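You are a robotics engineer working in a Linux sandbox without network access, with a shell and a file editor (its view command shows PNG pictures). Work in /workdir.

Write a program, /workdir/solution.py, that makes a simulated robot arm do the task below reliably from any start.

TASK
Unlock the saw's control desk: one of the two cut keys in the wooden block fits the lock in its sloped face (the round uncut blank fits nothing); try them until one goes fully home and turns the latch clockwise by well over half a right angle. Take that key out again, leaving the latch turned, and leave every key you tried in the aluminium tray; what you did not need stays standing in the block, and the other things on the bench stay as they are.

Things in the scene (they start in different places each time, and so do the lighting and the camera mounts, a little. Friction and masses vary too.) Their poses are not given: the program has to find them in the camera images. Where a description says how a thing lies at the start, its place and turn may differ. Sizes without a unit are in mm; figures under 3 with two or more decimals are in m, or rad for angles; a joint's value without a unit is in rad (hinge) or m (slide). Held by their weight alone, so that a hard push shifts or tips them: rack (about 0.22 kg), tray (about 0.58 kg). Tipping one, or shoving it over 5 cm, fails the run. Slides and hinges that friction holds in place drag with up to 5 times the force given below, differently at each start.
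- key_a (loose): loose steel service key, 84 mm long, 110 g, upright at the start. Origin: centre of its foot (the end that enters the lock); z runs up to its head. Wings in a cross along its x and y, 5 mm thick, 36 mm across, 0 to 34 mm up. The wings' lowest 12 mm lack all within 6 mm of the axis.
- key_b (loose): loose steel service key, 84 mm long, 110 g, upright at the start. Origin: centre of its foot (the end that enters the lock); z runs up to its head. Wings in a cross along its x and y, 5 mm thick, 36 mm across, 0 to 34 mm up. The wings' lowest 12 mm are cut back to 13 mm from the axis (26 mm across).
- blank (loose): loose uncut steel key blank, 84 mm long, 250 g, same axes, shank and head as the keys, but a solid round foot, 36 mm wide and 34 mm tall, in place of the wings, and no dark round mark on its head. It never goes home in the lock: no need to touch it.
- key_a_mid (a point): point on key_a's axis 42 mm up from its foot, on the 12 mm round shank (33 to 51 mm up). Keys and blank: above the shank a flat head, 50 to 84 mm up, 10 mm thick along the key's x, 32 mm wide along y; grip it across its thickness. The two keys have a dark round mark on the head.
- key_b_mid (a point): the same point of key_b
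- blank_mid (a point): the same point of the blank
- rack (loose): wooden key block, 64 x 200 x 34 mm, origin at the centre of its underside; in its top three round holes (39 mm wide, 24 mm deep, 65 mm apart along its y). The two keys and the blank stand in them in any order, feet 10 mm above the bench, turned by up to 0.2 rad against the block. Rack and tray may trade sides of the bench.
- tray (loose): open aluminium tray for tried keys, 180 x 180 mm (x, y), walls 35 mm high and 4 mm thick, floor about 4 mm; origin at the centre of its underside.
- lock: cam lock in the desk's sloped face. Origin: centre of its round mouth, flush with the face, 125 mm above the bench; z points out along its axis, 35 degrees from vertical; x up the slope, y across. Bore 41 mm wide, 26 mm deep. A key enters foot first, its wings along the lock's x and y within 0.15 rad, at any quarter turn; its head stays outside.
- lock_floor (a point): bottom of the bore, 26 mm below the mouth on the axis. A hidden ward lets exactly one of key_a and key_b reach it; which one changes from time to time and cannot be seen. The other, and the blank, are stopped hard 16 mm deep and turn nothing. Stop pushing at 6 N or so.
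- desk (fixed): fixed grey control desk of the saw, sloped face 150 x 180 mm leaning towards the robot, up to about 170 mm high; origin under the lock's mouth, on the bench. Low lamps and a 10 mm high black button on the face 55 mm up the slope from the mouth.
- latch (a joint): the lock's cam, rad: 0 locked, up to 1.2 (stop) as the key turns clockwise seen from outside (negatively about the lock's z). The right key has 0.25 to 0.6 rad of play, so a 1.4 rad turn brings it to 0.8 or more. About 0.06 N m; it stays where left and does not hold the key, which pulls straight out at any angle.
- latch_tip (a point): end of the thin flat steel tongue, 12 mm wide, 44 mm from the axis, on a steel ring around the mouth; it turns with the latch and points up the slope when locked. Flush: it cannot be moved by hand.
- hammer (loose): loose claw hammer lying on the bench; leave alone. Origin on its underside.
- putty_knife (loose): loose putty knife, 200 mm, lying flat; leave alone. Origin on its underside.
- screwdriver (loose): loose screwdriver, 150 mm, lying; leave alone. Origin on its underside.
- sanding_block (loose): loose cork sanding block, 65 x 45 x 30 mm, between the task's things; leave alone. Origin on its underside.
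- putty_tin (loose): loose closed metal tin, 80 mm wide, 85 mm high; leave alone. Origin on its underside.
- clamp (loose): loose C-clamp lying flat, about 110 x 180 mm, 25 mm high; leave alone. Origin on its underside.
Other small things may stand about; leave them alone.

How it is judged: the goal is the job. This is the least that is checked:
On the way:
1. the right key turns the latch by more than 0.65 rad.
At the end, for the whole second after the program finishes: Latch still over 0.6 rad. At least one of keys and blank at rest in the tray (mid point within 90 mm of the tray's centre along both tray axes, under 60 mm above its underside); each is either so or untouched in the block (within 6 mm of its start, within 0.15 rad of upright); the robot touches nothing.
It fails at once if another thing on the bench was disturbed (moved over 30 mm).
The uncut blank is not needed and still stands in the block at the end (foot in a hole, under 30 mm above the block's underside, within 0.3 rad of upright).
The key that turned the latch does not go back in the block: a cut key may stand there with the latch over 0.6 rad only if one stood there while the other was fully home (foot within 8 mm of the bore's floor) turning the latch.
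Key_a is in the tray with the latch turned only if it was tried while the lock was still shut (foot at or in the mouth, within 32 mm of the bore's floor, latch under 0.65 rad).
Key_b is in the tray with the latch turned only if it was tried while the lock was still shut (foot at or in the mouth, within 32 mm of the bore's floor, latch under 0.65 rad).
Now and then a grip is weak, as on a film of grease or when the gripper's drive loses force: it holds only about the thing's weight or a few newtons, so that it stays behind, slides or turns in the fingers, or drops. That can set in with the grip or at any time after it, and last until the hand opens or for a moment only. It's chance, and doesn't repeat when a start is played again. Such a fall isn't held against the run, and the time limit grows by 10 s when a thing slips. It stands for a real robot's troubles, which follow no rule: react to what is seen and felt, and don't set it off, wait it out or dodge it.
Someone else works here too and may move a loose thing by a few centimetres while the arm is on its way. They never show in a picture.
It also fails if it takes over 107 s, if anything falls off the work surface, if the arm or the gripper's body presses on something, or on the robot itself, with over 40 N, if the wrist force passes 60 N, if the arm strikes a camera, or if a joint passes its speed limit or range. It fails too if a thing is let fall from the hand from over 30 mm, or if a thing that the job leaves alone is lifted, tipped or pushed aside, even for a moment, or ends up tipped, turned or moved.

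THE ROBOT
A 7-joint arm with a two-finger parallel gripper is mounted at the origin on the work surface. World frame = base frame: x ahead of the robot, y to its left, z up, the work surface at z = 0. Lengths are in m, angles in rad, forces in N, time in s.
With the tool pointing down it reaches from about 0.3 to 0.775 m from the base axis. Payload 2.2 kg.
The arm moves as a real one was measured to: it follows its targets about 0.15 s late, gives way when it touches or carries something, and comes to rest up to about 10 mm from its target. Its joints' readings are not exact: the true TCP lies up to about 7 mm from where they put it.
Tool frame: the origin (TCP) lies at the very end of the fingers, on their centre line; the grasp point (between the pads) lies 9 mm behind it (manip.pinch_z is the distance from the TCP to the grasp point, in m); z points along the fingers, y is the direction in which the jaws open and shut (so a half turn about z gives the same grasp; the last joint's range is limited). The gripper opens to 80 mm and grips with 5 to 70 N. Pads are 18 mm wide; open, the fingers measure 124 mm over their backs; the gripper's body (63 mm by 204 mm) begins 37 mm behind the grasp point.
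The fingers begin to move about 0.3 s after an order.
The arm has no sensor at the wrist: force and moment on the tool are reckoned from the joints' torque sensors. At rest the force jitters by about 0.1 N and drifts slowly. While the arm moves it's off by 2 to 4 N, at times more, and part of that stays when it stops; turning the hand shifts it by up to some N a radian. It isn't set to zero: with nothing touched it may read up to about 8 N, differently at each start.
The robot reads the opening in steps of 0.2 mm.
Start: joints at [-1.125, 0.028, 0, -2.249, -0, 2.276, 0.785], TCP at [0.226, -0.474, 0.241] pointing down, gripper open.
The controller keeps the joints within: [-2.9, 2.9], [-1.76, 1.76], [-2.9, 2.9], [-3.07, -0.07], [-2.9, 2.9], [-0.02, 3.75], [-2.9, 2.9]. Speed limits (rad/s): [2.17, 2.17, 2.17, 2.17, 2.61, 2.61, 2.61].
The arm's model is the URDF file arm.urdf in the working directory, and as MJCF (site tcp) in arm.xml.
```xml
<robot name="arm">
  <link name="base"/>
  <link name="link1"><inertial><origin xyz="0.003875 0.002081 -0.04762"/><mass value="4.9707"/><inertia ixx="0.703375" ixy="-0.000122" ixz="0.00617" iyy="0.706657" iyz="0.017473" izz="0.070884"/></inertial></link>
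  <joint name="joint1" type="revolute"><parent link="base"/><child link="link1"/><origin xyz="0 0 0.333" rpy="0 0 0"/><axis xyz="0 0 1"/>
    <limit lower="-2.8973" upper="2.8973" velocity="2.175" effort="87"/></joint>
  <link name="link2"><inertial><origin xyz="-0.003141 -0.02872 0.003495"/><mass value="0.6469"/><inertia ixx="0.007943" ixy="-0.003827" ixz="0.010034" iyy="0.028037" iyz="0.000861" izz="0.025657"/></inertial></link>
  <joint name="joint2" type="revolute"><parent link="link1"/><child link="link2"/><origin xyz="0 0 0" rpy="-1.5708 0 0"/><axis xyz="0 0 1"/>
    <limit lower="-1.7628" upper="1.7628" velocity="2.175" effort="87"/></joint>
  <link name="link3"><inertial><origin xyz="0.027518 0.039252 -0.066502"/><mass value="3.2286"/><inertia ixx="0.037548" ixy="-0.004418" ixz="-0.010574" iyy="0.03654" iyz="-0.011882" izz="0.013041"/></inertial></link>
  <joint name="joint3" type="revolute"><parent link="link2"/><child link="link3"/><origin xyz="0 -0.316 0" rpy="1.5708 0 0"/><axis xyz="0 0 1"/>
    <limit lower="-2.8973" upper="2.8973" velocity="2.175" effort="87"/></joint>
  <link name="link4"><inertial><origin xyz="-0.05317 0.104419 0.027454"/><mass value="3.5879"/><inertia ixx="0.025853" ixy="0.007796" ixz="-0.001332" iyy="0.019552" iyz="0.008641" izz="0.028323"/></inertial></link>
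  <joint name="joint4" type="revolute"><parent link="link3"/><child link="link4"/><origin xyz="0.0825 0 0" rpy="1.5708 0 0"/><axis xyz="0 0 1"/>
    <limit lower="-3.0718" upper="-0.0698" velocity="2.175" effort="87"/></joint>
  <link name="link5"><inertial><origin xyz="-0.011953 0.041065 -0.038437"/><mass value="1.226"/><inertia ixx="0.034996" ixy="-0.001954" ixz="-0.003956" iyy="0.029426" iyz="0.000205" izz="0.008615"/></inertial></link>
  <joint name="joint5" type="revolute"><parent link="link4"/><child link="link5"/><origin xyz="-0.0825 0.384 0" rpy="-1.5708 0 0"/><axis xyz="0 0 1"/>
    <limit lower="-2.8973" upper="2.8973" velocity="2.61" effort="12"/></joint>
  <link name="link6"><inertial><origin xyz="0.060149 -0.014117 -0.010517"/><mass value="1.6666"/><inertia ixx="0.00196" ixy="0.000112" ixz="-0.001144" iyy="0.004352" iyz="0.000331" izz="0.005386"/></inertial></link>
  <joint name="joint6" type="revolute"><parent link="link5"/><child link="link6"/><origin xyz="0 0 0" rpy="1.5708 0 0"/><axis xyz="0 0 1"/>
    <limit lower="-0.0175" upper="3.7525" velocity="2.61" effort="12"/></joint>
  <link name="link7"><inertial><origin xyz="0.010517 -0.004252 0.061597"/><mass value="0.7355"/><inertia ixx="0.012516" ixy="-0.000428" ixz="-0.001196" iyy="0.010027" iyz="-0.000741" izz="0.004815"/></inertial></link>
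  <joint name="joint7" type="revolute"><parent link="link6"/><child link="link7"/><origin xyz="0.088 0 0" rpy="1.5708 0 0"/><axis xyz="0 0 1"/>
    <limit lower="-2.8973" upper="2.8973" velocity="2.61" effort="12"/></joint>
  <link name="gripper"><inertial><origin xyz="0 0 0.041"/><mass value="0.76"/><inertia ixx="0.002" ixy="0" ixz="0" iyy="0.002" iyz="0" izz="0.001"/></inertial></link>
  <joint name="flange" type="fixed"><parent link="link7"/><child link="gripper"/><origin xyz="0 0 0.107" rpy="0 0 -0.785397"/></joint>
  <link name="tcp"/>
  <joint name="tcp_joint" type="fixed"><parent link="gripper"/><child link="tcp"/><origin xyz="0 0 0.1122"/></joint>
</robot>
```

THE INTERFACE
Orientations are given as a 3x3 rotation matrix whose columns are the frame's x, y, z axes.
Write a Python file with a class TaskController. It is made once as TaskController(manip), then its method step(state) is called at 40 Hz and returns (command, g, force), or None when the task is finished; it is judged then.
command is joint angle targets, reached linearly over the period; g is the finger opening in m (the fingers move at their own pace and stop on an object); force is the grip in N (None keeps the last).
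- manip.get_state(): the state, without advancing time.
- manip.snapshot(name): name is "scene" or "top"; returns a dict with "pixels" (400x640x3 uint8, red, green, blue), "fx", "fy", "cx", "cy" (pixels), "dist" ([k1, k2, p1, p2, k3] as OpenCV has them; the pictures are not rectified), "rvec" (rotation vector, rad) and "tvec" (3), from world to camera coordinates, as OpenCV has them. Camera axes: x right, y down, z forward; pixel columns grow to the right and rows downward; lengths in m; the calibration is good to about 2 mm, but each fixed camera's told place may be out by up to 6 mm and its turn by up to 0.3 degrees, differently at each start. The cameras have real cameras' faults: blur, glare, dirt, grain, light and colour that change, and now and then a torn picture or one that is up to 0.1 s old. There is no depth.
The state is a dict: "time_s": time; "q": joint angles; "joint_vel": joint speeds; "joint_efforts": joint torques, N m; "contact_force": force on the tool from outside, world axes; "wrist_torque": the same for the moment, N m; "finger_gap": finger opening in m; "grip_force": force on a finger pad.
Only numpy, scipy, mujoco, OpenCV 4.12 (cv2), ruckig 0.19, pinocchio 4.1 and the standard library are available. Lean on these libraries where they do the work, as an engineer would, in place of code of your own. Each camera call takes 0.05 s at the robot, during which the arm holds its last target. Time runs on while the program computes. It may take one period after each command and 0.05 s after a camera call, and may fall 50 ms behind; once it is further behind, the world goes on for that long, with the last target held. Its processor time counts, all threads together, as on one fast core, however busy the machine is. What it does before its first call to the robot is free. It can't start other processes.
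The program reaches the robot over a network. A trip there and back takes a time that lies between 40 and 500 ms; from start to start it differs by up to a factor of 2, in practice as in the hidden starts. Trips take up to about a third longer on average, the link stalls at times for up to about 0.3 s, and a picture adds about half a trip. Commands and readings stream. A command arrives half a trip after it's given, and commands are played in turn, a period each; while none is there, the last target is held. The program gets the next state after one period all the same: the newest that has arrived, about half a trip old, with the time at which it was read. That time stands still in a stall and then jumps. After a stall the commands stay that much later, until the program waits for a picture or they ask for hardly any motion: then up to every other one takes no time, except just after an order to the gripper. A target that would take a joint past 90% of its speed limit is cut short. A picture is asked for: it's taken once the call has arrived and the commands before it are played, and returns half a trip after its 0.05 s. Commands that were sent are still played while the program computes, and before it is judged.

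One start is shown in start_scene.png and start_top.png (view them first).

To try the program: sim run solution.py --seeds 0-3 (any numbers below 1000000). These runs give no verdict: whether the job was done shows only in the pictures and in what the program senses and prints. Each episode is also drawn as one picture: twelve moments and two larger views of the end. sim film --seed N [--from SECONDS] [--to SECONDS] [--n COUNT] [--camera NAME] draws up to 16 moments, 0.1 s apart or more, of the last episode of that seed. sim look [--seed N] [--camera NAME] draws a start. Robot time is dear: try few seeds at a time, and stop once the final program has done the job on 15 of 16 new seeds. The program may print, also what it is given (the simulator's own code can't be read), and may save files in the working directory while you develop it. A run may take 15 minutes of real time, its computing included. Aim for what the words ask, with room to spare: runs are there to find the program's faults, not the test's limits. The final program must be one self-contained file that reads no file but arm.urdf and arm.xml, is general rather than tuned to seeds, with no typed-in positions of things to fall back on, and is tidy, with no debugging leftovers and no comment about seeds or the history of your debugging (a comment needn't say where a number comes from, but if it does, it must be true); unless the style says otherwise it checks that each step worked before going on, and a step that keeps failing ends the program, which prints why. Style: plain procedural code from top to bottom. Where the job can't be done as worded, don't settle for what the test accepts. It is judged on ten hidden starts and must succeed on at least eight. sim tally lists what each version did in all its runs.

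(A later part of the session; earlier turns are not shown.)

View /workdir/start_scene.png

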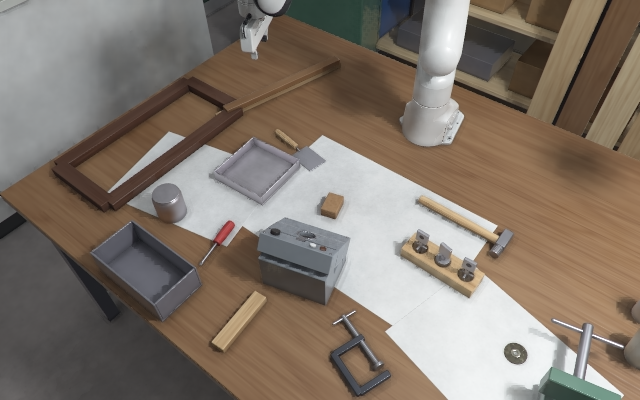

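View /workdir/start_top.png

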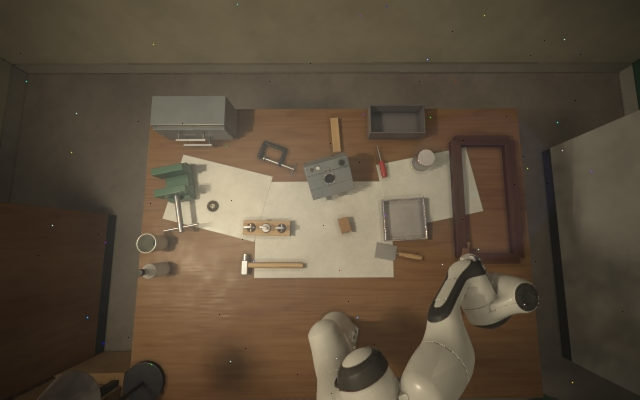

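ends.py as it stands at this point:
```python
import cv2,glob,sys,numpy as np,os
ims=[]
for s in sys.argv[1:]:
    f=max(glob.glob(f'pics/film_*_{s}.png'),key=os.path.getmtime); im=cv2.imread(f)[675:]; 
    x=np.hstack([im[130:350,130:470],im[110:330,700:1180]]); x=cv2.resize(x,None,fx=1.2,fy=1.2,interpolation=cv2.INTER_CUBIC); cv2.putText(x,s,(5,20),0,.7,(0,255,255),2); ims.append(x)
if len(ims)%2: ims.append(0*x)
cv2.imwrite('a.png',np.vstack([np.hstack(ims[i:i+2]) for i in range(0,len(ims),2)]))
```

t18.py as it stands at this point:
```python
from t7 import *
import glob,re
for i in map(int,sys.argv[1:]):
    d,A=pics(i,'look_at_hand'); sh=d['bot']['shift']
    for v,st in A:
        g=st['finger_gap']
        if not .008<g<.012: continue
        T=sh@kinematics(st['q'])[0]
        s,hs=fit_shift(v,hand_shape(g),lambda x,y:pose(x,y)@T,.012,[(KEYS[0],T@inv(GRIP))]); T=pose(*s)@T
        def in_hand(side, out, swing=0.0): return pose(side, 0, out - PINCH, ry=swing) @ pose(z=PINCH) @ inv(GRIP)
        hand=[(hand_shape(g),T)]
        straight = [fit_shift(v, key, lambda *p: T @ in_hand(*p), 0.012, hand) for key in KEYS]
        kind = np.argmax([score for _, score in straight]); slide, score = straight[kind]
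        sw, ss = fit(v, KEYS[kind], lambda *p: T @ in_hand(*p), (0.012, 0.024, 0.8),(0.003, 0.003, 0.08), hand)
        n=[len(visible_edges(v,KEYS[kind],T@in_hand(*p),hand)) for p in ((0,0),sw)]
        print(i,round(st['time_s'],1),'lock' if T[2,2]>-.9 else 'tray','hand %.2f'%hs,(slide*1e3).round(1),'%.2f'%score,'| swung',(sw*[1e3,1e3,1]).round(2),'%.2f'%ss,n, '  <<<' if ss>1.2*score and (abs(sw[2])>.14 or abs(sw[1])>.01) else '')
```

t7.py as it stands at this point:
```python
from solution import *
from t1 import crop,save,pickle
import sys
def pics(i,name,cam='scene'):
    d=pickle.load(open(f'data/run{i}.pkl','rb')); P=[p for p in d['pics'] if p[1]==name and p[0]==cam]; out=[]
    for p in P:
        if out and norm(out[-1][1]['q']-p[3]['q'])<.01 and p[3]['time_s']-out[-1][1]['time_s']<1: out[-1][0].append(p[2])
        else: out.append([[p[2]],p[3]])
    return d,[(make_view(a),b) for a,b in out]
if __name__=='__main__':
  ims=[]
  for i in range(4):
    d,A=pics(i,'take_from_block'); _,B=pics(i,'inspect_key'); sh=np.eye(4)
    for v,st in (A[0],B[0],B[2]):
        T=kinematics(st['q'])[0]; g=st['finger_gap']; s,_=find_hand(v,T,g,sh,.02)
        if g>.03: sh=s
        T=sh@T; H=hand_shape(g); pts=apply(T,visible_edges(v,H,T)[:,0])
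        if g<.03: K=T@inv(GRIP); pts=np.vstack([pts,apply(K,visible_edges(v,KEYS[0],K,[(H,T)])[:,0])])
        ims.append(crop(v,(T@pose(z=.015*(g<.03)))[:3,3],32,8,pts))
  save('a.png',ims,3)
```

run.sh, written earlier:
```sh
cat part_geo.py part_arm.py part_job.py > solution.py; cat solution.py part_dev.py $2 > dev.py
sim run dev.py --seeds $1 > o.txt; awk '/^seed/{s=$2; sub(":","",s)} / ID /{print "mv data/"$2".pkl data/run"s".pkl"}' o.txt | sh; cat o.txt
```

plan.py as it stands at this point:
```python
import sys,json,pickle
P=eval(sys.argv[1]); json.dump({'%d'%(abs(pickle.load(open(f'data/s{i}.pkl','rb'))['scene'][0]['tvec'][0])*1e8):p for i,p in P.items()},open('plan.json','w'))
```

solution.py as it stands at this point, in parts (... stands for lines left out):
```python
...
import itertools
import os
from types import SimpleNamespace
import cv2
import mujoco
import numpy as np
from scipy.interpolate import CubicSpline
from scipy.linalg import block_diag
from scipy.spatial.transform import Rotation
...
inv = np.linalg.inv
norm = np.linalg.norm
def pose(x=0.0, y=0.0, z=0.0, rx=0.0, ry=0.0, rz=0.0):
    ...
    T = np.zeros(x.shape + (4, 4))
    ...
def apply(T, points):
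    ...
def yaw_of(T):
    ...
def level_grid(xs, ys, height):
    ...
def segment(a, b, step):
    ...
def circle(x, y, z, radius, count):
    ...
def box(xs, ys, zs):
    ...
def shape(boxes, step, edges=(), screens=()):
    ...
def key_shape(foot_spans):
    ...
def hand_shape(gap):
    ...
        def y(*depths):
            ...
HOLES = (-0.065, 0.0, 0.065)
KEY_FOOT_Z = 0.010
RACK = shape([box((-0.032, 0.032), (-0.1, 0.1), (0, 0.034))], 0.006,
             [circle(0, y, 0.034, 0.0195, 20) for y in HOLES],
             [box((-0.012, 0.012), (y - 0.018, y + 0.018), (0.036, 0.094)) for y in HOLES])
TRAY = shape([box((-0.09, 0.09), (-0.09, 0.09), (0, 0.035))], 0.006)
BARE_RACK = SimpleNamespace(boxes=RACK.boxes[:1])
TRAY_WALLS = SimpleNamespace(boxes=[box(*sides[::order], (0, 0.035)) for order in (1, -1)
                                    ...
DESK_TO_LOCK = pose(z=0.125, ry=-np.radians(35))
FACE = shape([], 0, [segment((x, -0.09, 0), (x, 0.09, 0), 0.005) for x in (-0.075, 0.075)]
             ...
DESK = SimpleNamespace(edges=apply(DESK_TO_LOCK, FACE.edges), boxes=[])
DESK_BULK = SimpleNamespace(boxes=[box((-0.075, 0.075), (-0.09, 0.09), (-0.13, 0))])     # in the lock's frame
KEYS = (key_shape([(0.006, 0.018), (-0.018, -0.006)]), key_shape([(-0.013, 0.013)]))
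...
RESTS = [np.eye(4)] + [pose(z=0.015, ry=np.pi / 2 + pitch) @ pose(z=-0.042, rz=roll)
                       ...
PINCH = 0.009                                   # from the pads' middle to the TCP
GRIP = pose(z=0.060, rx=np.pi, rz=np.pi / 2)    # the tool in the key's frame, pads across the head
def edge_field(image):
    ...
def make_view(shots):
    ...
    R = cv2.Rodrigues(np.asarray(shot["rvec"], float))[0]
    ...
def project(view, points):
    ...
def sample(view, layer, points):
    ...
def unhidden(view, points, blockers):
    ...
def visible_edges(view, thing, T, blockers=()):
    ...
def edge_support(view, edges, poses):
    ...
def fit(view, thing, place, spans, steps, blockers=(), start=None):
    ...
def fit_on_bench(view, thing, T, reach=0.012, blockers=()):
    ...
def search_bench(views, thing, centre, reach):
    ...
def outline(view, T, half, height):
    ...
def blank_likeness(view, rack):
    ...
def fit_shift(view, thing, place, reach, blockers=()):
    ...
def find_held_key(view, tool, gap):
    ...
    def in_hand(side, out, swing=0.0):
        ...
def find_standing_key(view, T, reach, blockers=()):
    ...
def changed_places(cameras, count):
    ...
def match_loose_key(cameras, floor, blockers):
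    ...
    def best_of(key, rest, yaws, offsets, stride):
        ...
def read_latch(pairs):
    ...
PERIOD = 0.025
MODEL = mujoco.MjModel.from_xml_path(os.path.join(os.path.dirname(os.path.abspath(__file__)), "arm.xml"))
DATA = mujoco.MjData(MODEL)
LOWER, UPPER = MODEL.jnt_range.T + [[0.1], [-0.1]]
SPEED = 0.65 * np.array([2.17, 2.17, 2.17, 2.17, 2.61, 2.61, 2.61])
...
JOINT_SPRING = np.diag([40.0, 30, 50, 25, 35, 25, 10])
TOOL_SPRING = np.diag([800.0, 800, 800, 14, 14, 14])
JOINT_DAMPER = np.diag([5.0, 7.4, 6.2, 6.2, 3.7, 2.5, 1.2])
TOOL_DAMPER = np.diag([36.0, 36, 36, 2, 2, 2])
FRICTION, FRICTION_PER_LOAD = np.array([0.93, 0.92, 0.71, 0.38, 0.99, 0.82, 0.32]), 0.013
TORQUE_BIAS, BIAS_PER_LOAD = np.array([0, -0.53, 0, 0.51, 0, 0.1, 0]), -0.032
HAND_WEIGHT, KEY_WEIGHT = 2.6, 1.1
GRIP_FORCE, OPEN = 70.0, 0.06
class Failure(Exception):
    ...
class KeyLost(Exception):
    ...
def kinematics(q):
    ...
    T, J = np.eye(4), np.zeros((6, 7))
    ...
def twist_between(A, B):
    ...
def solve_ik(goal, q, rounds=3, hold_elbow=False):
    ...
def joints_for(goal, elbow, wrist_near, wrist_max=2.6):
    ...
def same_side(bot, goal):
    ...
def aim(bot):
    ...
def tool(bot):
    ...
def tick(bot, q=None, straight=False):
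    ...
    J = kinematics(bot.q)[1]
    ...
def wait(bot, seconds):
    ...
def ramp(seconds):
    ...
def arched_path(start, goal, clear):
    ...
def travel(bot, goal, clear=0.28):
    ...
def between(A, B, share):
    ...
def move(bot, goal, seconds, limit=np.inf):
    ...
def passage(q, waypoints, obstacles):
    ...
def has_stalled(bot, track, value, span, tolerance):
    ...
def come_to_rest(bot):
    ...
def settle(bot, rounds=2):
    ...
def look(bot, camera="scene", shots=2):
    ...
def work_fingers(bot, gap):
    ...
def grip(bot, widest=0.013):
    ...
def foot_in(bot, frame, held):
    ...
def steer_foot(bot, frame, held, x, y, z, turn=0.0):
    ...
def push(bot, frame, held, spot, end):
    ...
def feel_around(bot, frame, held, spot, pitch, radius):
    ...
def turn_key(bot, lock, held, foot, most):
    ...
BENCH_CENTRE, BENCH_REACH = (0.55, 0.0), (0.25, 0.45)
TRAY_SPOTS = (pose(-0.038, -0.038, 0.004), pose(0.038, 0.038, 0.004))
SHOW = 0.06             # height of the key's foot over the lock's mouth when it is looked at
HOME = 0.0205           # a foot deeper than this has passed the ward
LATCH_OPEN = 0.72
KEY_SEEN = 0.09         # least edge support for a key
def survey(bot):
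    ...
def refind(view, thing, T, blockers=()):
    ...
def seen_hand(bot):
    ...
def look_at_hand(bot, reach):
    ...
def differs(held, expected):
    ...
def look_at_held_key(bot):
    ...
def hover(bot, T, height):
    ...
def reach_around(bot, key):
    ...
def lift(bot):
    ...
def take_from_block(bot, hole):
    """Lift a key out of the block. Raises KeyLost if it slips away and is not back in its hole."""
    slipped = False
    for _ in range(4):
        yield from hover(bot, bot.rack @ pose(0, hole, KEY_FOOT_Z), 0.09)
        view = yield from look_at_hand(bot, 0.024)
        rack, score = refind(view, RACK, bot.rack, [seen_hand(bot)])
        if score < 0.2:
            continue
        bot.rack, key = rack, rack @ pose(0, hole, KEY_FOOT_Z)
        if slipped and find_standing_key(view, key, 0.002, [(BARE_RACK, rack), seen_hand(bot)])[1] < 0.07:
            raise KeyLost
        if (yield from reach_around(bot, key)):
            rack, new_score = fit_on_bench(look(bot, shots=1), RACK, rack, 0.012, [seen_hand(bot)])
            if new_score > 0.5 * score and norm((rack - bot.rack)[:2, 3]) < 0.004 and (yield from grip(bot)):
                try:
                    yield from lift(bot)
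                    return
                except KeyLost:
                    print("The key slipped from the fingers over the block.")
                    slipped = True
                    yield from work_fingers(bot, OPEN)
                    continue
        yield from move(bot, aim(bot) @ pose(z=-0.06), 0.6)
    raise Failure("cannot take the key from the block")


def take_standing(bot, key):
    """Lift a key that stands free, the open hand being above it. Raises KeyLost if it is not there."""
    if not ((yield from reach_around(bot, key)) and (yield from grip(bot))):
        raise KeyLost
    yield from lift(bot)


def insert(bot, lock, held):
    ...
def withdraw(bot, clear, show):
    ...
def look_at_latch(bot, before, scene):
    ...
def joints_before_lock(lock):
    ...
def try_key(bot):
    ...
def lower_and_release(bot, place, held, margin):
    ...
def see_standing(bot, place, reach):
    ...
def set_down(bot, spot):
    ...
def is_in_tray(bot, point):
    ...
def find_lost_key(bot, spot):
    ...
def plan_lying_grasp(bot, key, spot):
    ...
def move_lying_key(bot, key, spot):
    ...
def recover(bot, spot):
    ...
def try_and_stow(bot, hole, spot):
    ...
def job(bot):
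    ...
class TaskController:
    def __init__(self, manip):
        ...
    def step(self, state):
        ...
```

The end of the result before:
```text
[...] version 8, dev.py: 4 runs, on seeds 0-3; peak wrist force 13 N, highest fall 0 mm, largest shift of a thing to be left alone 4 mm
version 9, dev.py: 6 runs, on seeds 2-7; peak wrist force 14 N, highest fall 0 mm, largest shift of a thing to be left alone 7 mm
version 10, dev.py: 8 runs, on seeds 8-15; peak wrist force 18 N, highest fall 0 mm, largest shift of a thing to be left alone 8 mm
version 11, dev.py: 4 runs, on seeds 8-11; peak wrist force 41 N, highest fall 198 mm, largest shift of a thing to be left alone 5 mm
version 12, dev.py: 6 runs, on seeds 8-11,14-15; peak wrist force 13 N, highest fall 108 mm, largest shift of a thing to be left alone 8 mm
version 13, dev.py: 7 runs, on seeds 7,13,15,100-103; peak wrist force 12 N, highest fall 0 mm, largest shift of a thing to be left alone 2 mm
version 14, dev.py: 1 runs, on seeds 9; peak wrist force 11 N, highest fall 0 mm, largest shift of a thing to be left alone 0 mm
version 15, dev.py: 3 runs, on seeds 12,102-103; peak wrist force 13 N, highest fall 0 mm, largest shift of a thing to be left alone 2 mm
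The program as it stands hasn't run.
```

```bash
cd /workdir && cat part_geo.py part_arm.py part_job.py > solution.py; awk 'length>120{print NR": "length}' solution.py; python - <<'E'
import ast,re,collections
s=open('/workdir/solution.py').read(); t=ast.parse(s)
c=collections.Counter(re.findall(r'\w+',s))
print([n.id for n in ast.walk(t) if isinstance(n,ast.Name) and c[n.id]==1],[n.name for n in ast.walk(t) if isinstance(n,(ast.FunctionDef,ast.ClassDef)) and c[n.name]==1])
E
grep -n "#\|print(" solution.py; sim run solution.py --seeds 200-203; python ends.py 200 201 202 203
```

View /workdir/a.png

```text
['StopIteration', '__file__', 'sorted', 'tuple'] ['TaskController', '__init__']
18:# ---------------------------------------------------------------- poses (4x4, may be stacked)
40:# ---------------------------------------------------------------- shapes of the things
41:# A shape has edges (rows of two close points along an edge) and boxes that hide what lies behind.
114:DESK_BULK = SimpleNamespace(boxes=[box((-0.075, 0.075), (-0.09, 0.09), (-0.13, 0))])     # in the lock's frame
117:# How a key can rest on a level floor: upright, on two wings, or on one wing with its head flat.
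120:PINCH = 0.009                                   # from the pads' middle to the TCP
121:GRIP = pose(z=0.060, rx=np.pi, rz=np.pi / 2)    # the tool in the key's frame, pads across the head
124:# ---------------------------------------------------------------- seeing
231:            # The cameras disagree by some millimetres, so all but the first may match a little aside.
288:    # A pose that hides most of the key behind the hand can match by chance.
334:                # Edges along and across the key must both be there; a mere straight line has only one kind.
369:# ---------------------------------------------------------------- the arm
376:# The arm behaves as springs and dampers on the joints and on the tool that pull against dry friction
377:# and against a share of its weight. The figures are fitted to recorded motions.
678:# ---------------------------------------------------------------- the job
679:# Poses of things are kept as the scene camera sees them; bot.shift takes the arm's poses there.
683:SHOW = 0.06             # height of the key's foot over the lock's mouth when it is looked at
684:HOME = 0.0205           # a foot deeper than this has passed the ward
686:KEY_SEEN = 0.09         # least edge support for a key
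731:    print("The hand cannot be made out; keeping its last correction.")
802:                    print("The key slipped from the fingers over the block.")
835:        # With its wings inside the bore the key has little room; resting on the rim it has much.
850:            print("The key stayed behind in the lock.")
878:    square = bot.lock @ pose(rz=np.pi / 2)      # jaws across the slope: the camera sees the key between them
906:    print(f"The key went {-1000 * foot[2]:.0f} mm deep and turned {turned:.2f} rad; latch at {bot.latch:.2f} rad.")
909:        print("The tongue cannot be made out, but the key was home and turned without slipping.")
985:        print("The key was let go on the tray's floor and is not seen anywhere else.")
1067:                print("The key did not go in or turn as it should; trying it again.")
1072:            print("The key slipped in the fingers; gripping it afresh.")
1075:            print("The key is not where it should be; looking for it.")
1084:        print(f"Key {len(bot.stowed)} is in the tray: {bot.verdict}.")
1105:            print("Stopped:", failure)
seed 200: ran (74.53 s, 1.99 s of it while the program computed)
  peaks (forces smoothed over 0.04 s; joint_speed as a share of its limit): {'wrist_N': 12.42, 'joint_speed': 0.65}
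  printed:
    The key went 16 mm deep and turned 0.00 rad; latch at 0.00 rad.
    Key 1 is in the tray: wrong.
    The key went 26 mm deep and turned 1.60 rad; latch at 1.23 rad.
    Key 2 is in the tray: opened.
seed 201: ran (29.16 s, 1.32 s of it while the program computed)
  peaks (forces smoothed over 0.04 s; joint_speed as a share of its limit): {'wrist_N': 1.55, 'joint_speed': 0.63}
  printed:
    Stopped: cannot take the key from the block
seed 202: ran (75.68 s, 2.34 s of it while the program computed)
  peaks (forces smoothed over 0.04 s; joint_speed as a share of its limit): {'wrist_N': 13.56, 'joint_speed': 0.66}
  printed:
    The key went 14 mm deep and turned 0.00 rad; latch at 0.00 rad.
    Key 1 is in the tray: wrong.
    The key went 31 mm deep and turned 1.52 rad; latch at 0.90 rad.
    Key 2 is in the tray: opened.
seed 203: ran (72.52 s, 1.95 s of it while the program computed)
  peaks (forces smoothed over 0.04 s; joint_speed as a share of its limit): {'wrist_N': 11.7, 'joint_speed': 0.66}; upsets: ['tray was moved 23 mm at 28.3 s']
  printed:
    The key went 15 mm deep and turned 0.00 rad; latch at 0.00 rad.
    Key 1 is in the tray: wrong.
    The key went 26 mm deep and turned 1.60 rad; latch at 1.23 rad.
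    Key 2 is in the tray: opened.
seed 200 drawn, picture: /workdir/pics/film_70_200.png
seed 201 drawn, picture: /workdir/pics/film_70_201.png
seed 202 drawn, picture: /workdir/pics/film_70_202.png
seed 203 drawn, picture: /workdir/pics/film_70_203.png
4 run
```

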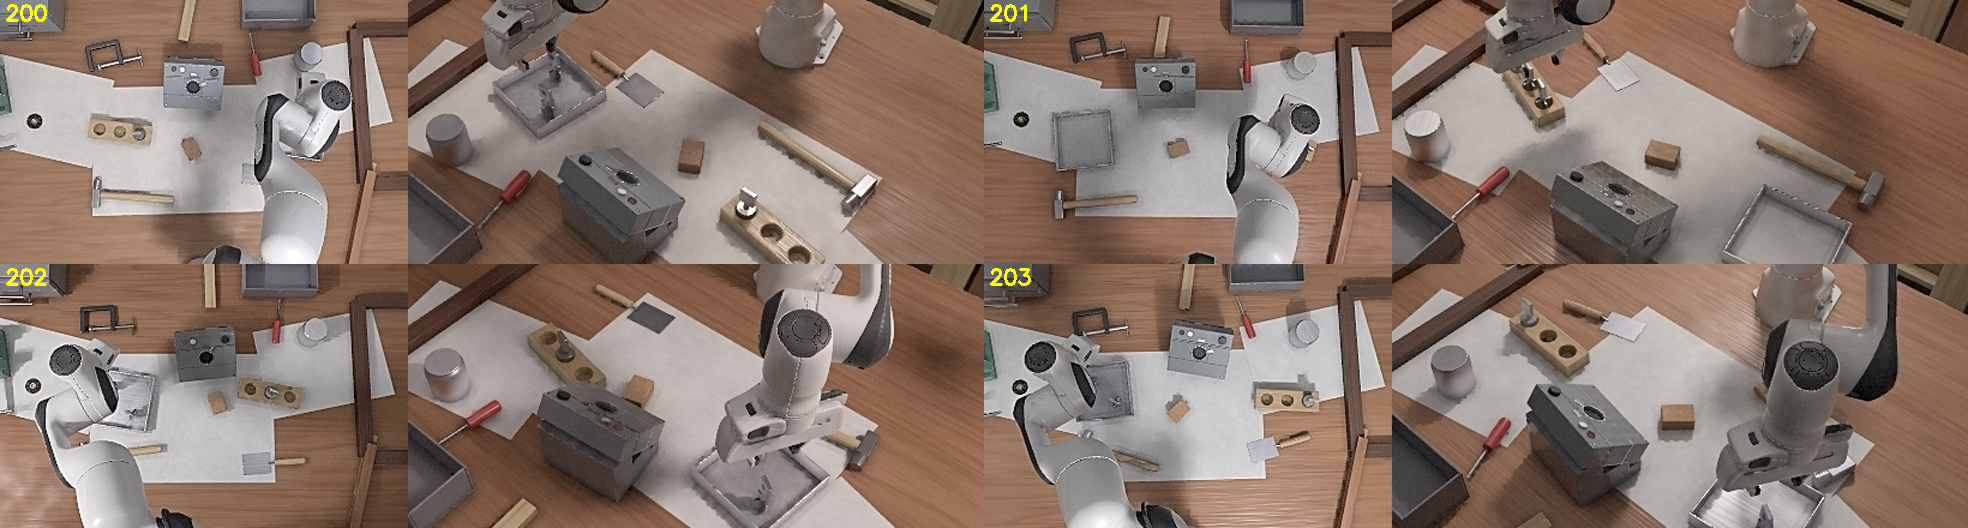

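```bash
cd /workdir && sh run.sh 201-202; python t18.py 202; python - <<'E'
from t7 import *
d,A=pics(201,'look_at_hand'); _,B=pics(201,'take_from_block'); _,S=pics(201,'survey'); R=d['bot']['rack']; sh=d['bot']['shift']; ims=[]
for v,st in [S[0]]+A[:1]+B[:2]:
    H=(hand_shape(st['finger_gap']),sh@kinematics(st['q'])[0])
    r,s=fit_on_bench(v,RACK,R,.012,[H]); print(st['time_s'],((r-R)[:2,3]*1e3).round(1),round(yaw_of(r),3),s,len(visible_edges(v,RACK,r,[H])))
    ims+=[crop(v,R[:3,3]+[0,0,.04],55,4),crop(v,R[:3,3]+[0,0,.04],55,4,apply(r,visible_edges(v,RACK,r,[H])[:,0]))]
save('a.png',ims,4)
E
```

View /workdir/a.png

```text
seed 201: ran (29.26 s, 1.38 s of it while the program computed)
  peaks (forces smoothed over 0.04 s; joint_speed as a share of its limit): {'wrist_N': 1.54, 'joint_speed': 0.63}
  printed:
    Stopped: cannot take the key from the block
    ID r31339988
seed 202: ran (72.43 s, 2.54 s of it while the program computed)
  peaks (forces smoothed over 0.04 s; joint_speed as a share of its limit): {'wrist_N': 13.57, 'joint_speed': 0.66}
  printed:
    The key went 14 mm deep and turned 0.00 rad; latch at 0.00 rad.
    Key 1 is in the tray: wrong.
    The key went 23 mm deep and turned 1.55 rad; latch at 1.05 rad.
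    Key 2 is in the tray: opened.
    ID r32870144
seed 201 drawn, picture: /workdir/pics/film_72_201.png
seed 202 drawn, picture: /workdir/pics/film_72_202.png
2 run
202 14.9 lock hand 0.30 [ 0.4 -3.6] 0.22 | swung [-3.38 -3.    0.07] 0.22 [318, 315] 
202 25.1 lock hand 0.31 [ 1.6 -4.1] 0.22 | swung [-3.75 -3.38  0.1 ] 0.23 [313, 320] 
202 28.8 tray hand 0.31 [ 1.  -3.3] 0.18 | swung [-12.  -24.   -0.6] 0.00 [243, 5] 
202 47.9 lock hand 0.30 [ 1.9 -4.2] 0.24 | swung [-2.25 -3.75  0.09] 0.25 [293, 292] 
202 60.7 lock hand 0.32 [ 1.4 -4. ] 0.22 | swung [-3.   -3.75  0.09] 0.22 [293, 294] 
202 64.6 tray hand 0.25 [ 0.4 -0.6] 0.14 | swung [-12.   -21.    -0.56] 0.00 [206, 0] 
0.1917 [-0.1 -0.3] -0.367 0.31872684 153
4.725 [0. 0.] -0.367 0.32348877 137
8.8667 [ 4.5 -1.8] -0.311 0.31985936 94
14.9167 [ 5.9 -2.3] -0.296 0.32085428 92
```

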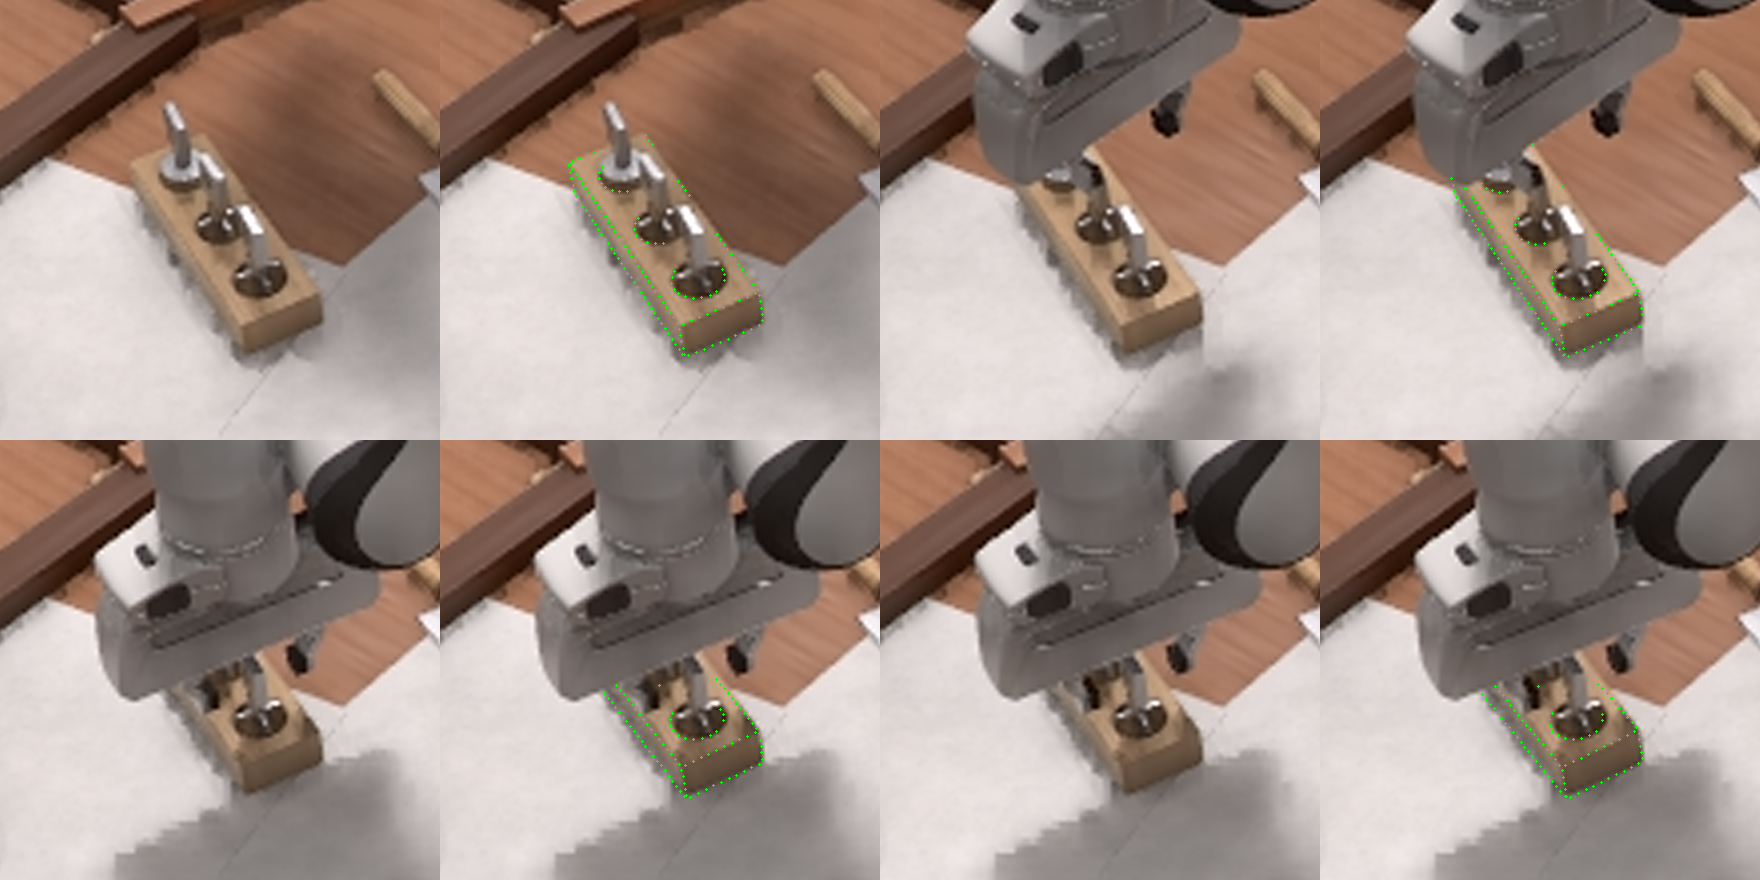

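```bash
cd /workdir && python - <<'E'
from t7 import *
for i in [7,8,9,12,13,15,100,101,102,103,201,202]:
    d,A=pics(i,'look_at_hand'); _,B=pics(i,'take_from_block'); R=d['bot']['rack']; sh=d['bot']['shift']
    for v,st in B[:2]:
        va,sa=[a for a in A if a[1]['time_s']<st['time_s']][-1]
        def H(st,v):
            T=sh@kinematics(st['q'])[0]; h=hand_shape(st['finger_gap']); return h,T
        r,s0=fit_on_bench(va,RACK,R,.006,[H(sa,va)])
        f=lambda r:fit_shift(v,RACK,lambda x,y:r@pose(x,y),.012,[H(st,v)])
        a,s=f(r); miss=[]
        for m in (.008,.015,.025,.04):
            k=0
            for an in np.arange(12)*np.pi/6:
                b,sb=f(r@pose(m*np.cos(an),m*np.sin(an))); k+= norm(b)<.005 and sb>.5*s0
            miss.append(int(k))
        print(i,(a*1e3).round(1),'%.2f %.2f'%(s0,s/s0),miss)
E
```

```text
7 [-1. -0.] 0.41 0.85 [0, 0, 0, 0]
7 [-1.   0.4] 0.42 0.91 [0, 0, 0, 0]
8 [-0.2 -0.4] 0.39 0.95 [0, 0, 0, 0]
9 [ 0.6 -0.2] 0.40 0.90 [0, 0, 0, 0]
12 [-0.4  0.5] 0.47 0.92 [0, 0, 0, 0]
12 [-0.2  0.6] 0.49 0.98 [0, 0, 0, 0]
13 [0.2 0. ] 0.51 0.88 [0, 0, 0, 0]
13 [-0.3  0.4] 0.52 1.02 [0, 0, 1, 0]
15 [-0.8  0. ] 0.43 0.85 [0, 0, 0, 0]
100 [-0.2  0.5] 0.46 1.10 [0, 0, 0, 0]
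100 [0.1 0.4] 0.47 0.95 [0, 0, 0, 0]
101 [-0.1 -0.3] 0.42 1.01 [0, 0, 0, 0]
101 [ 0.1 -0.6] 0.42 1.02 [0, 0, 0, 0]
102 [-0.2  0.3] 0.46 0.94 [0, 0, 0, 0]
103 [ 0.1 -0.3] 0.36 0.78 [0, 0, 0, 0]
103 [0.3 0.4] 0.36 0.87 [0, 0, 0, 1]
201 [-0.3 -0.3] 0.32 0.97 [0, 0, 0, 0]
201 [-0.4 -0.3] 0.33 0.94 [0, 0, 0, 0]
202 [0.2 0.4] 0.25 0.69 [0, 0, 0, 0]
202 [-0.3  0.4] 0.24 0.91 [0, 0, 1, 0]
```

```bash
cd /workdir && python - <<'E'
p='/workdir/part_job.py'; s=open(p).read()
old=s[s.index("            rack, new_score = fit_on_bench"):s.index("                try:\n                    yield from lift")]
s=s.replace(old,'''            moved, new_score = fit_shift(look(bot), RACK, lambda x, y: rack @ pose(x, y), 0.012, [seen_hand(bot)])
            if new_score > 0.5 * score and norm(moved) < 0.005 and (yield from grip(bot)):
''')
open(p,'w').write(s)
E
cat part_geo.py part_arm.py part_job.py > solution.py; cat solution.py - > probe.py <<'E'

import pickle
class TaskController:
    def __init__(s,m): s.m=m
    def step(s,st):
        S=[s.m.snapshot('scene') for _ in range(3)]; T=[s.m.snapshot('top') for _ in range(2)]
        k='r%d'%(abs(S[0]['tvec'][0])*1e8); print('ID',k); pickle.dump(dict(scene=S,top=T),open(f'/workdir/data/{k}.pkl','wb'))
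E
sim run probe.py --seeds 300-323 > o.txt; awk '/^seed/{s=$2; sub(":","",s)} / ID /{print "mv data/"$2".pkl data/s"s".pkl"}' o.txt | sh; head -4 o.txt
cat > t21.py <<'E'
from t7 import *
ims=[]
for i in [*range(300,324),201,202]:
    if i>=300: d=pickle.load(open(f'data/s{i}.pkl','rb')); scene,top=make_view(d['scene']),make_view(d['top'])
    else: scene,top=pics(i,'survey')[1][0][0],pics(i,'survey','top')[1][0][0]
    desk, ds = fit_on_bench(scene, DESK, search_bench([scene, top], DESK, BENCH_CENTRE, BENCH_REACH))
    rack, rs = fit_on_bench(scene, RACK, search_bench([scene, top], RACK, BENCH_CENTRE, BENCH_REACH))
    tray, ts = fit_on_bench(top, TRAY, search_bench([top, scene], TRAY, BENCH_CENTRE, BENCH_REACH))
    rt,rts=fit_on_bench(top, RACK, rack, 0.018); dt,dts=fit_on_bench(top, DESK, desk, 0.018)
    lk = blank_likeness(scene, rack) + blank_likeness(top, rt); o=np.sort(lk)
    f=lambda T:'(%.2f %.2f %.2f)'%(*T[:2,3],yaw_of(T))
    print(i,'desk %.2f %.2f rack %.2f %.2f tray %.2f margin %.2f'%(ds,dts,rs,rts,ts,o[2]-o[1]),f(desk),f(rack),f(tray),((desk-dt-rack+rt)[:2,3]*1e3).round(0))
    im=top.image.astype(np.uint8).copy(); im=cv2.resize(im,None,fx=1.5,fy=1.5)
    for th,T in ((DESK,dt),(RACK,rt),(TRAY,tray)):
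        for p in project(top,apply(T,visible_edges(top,th,T)[::2,0])): cv2.circle(im,tuple(int(x) for x in p*1.5),0,(0,255,0),-1)
    p=project(top,apply(rt,np.array([[-.05,HOLES[lk.argmax()],.04]])))[0]; cv2.circle(im,tuple(int(x) for x in p*1.5),3,(255,0,0),-1)
    im=im[200:400,260:660]; cv2.putText(im,str(i),(5,20),0,.6,(255,255,0),2); ims.append(im[...,::-1])
cv2.imwrite('a.png',np.vstack([np.hstack(ims[k:k+4]) for k in range(0,24,4)]))
E
python t21.py
```

View /workdir/a.png

```text
seed 300: ran (2.46 s)
  peaks (forces smoothed over 0.04 s; joint_speed as a share of its limit): {'wrist_N': 0.08, 'joint_speed': 0.0}
  printed:
    ID r32199545
300 desk 0.58 0.58 rack 0.42 0.36 tray 0.40 margin 1.42 (0.61 0.03 0.00) (0.54 0.25 -0.00) (0.43 -0.30 0.09) [ 1. -1.]
301 desk 0.46 0.39 rack 0.52 0.38 tray 0.46 margin 1.40 (0.64 -0.04 0.19) (0.48 0.34 0.24) (0.46 -0.32 -0.03) [-3. -5.]
302 desk 0.51 0.57 rack 0.40 0.34 tray 0.41 margin 1.98 (0.61 0.07 0.16) (0.55 -0.25 -0.03) (0.44 0.33 -0.01) [2. 2.]
303 desk 0.40 0.37 rack 0.45 0.33 tray 0.40 margin 1.84 (0.59 -0.04 -0.18) (0.53 0.29 -0.16) (0.48 -0.29 -0.21) [-4. -5.]
304 desk 0.45 0.45 rack 0.47 0.34 tray 0.47 margin 0.81 (0.64 0.04 -0.01) (0.47 -0.28 -0.23) (0.46 0.25 -0.16) [-1.  4.]
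305 desk 0.49 0.58 rack 0.35 0.35 tray 0.44 margin 2.72 (0.60 0.00 -0.03) (0.56 -0.24 0.13) (0.48 0.26 -0.06) [-4. -3.]
306 desk 0.49 0.51 rack 0.45 0.39 tray 0.46 margin 2.11 (0.60 -0.03 0.12) (0.50 0.24 -0.09) (0.43 -0.35 -0.11) [-1. -2.]
307 desk 0.44 0.46 rack 0.48 0.34 tray 0.47 margin 1.78 (0.61 0.02 0.21) (0.42 0.25 0.06) (0.52 -0.28 0.05) [ 1. -2.]
308 desk 0.43 0.44 rack 0.52 0.40 tray 0.51 margin 2.03 (0.60 0.05 0.13) (0.51 0.31 -0.19) (0.45 -0.26 -0.03) [-1.  1.]
309 desk 0.45 0.62 rack 0.45 0.39 tray 0.53 margin 1.69 (0.64 -0.02 0.13) (0.53 -0.24 0.15) (0.47 0.25 0.09) [-1.  1.]
310 desk 0.51 0.60 rack 0.47 0.38 tray 0.44 margin 1.78 (0.60 0.02 0.08) (0.52 0.28 0.20) (0.43 -0.31 -0.01) [-3. -5.]
311 desk 0.49 0.45 rack 0.44 0.36 tray 0.56 margin 1.58 (0.64 0.05 0.14) (0.50 0.28 -0.31) (0.50 -0.26 0.01) [-2. -4.]
312 desk 0.50 0.52 rack 0.42 0.36 tray 0.48 margin 1.71 (0.60 -0.06 -0.28) (0.42 -0.21 -0.10) (0.48 0.24 0.05) [1. 0.]
313 desk 0.51 0.60 rack 0.40 0.38 tray 0.38 margin 1.67 (0.62 -0.03 -0.01) (0.51 0.33 -0.04) (0.52 -0.30 0.21) [-2. -5.]
314 desk 0.46 0.48 rack 0.50 0.37 tray 0.42 margin 1.50 (0.62 0.01 0.01) (0.48 -0.23 -0.05) (0.51 0.25 -0.14) [-3. -1.]
315 desk 0.47 0.49 rack 0.50 0.41 tray 0.43 margin 1.82 (0.66 0.07 0.21) (0.53 0.32 0.05) (0.56 -0.29 0.19) [-3. -2.]
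316 desk 0.48 0.41 rack 0.45 0.31 tray 0.50 margin 1.13 (0.65 -0.04 0.06) (0.51 0.26 -0.04) (0.46 -0.23 0.14) [-2. -4.]
317 desk 0.44 0.56 rack 0.44 0.41 tray 0.45 margin 2.24 (0.62 -0.00 0.09) (0.54 -0.33 0.08) (0.57 0.33 -0.03) [-4.  3.]
318 desk 0.46 0.50 rack 0.50 0.32 tray 0.41 margin 2.11 (0.61 0.06 -0.10) (0.48 0.31 0.30) (0.44 -0.21 -0.02) [-1. -4.]
319 desk 0.45 0.61 rack 0.37 0.34 tray 0.32 margin 1.98 (0.58 -0.04 -0.16) (0.43 -0.23 -0.07) (0.45 0.29 -0.09) [1. 1.]
320 desk 0.46 0.42 rack 0.42 0.36 tray 0.48 margin 0.73 (0.66 0.02 0.09) (0.50 -0.27 -0.20) (0.46 0.26 -0.10) [1. 1.]
321 desk 0.47 0.44 rack 0.43 0.34 tray 0.51 margin 1.91 (0.59 -0.03 0.09) (0.45 0.32 -0.11) (0.48 -0.31 -0.06) [ 1. -5.]
322 desk 0.50 0.62 rack 0.38 0.38 tray 0.45 margin 1.31 (0.67 -0.04 -0.10) (0.48 0.23 -0.08) (0.46 -0.21 -0.03) [-1. -1.]
323 desk 0.49 0.46 rack 0.41 0.35 tray 0.40 margin 2.09 (0.66 -0.03 -0.01) (0.47 -0.31 -0.28) (0.45 0.31 0.18) [-1.  0.]
201 desk 0.55 0.59 rack 0.32 0.36 tray 0.40 margin 2.66 (0.61 0.06 0.03) (0.46 -0.33 -0.37) (0.45 0.32 0.11) [1. 1.]
202 desk 0.36 0.54 rack 0.27 0.35 tray 0.43 margin 2.25 (0.60 -0.03 0.12) (0.50 -0.24 -0.19) (0.47 0.24 -0.15) [-2. -0.]
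```

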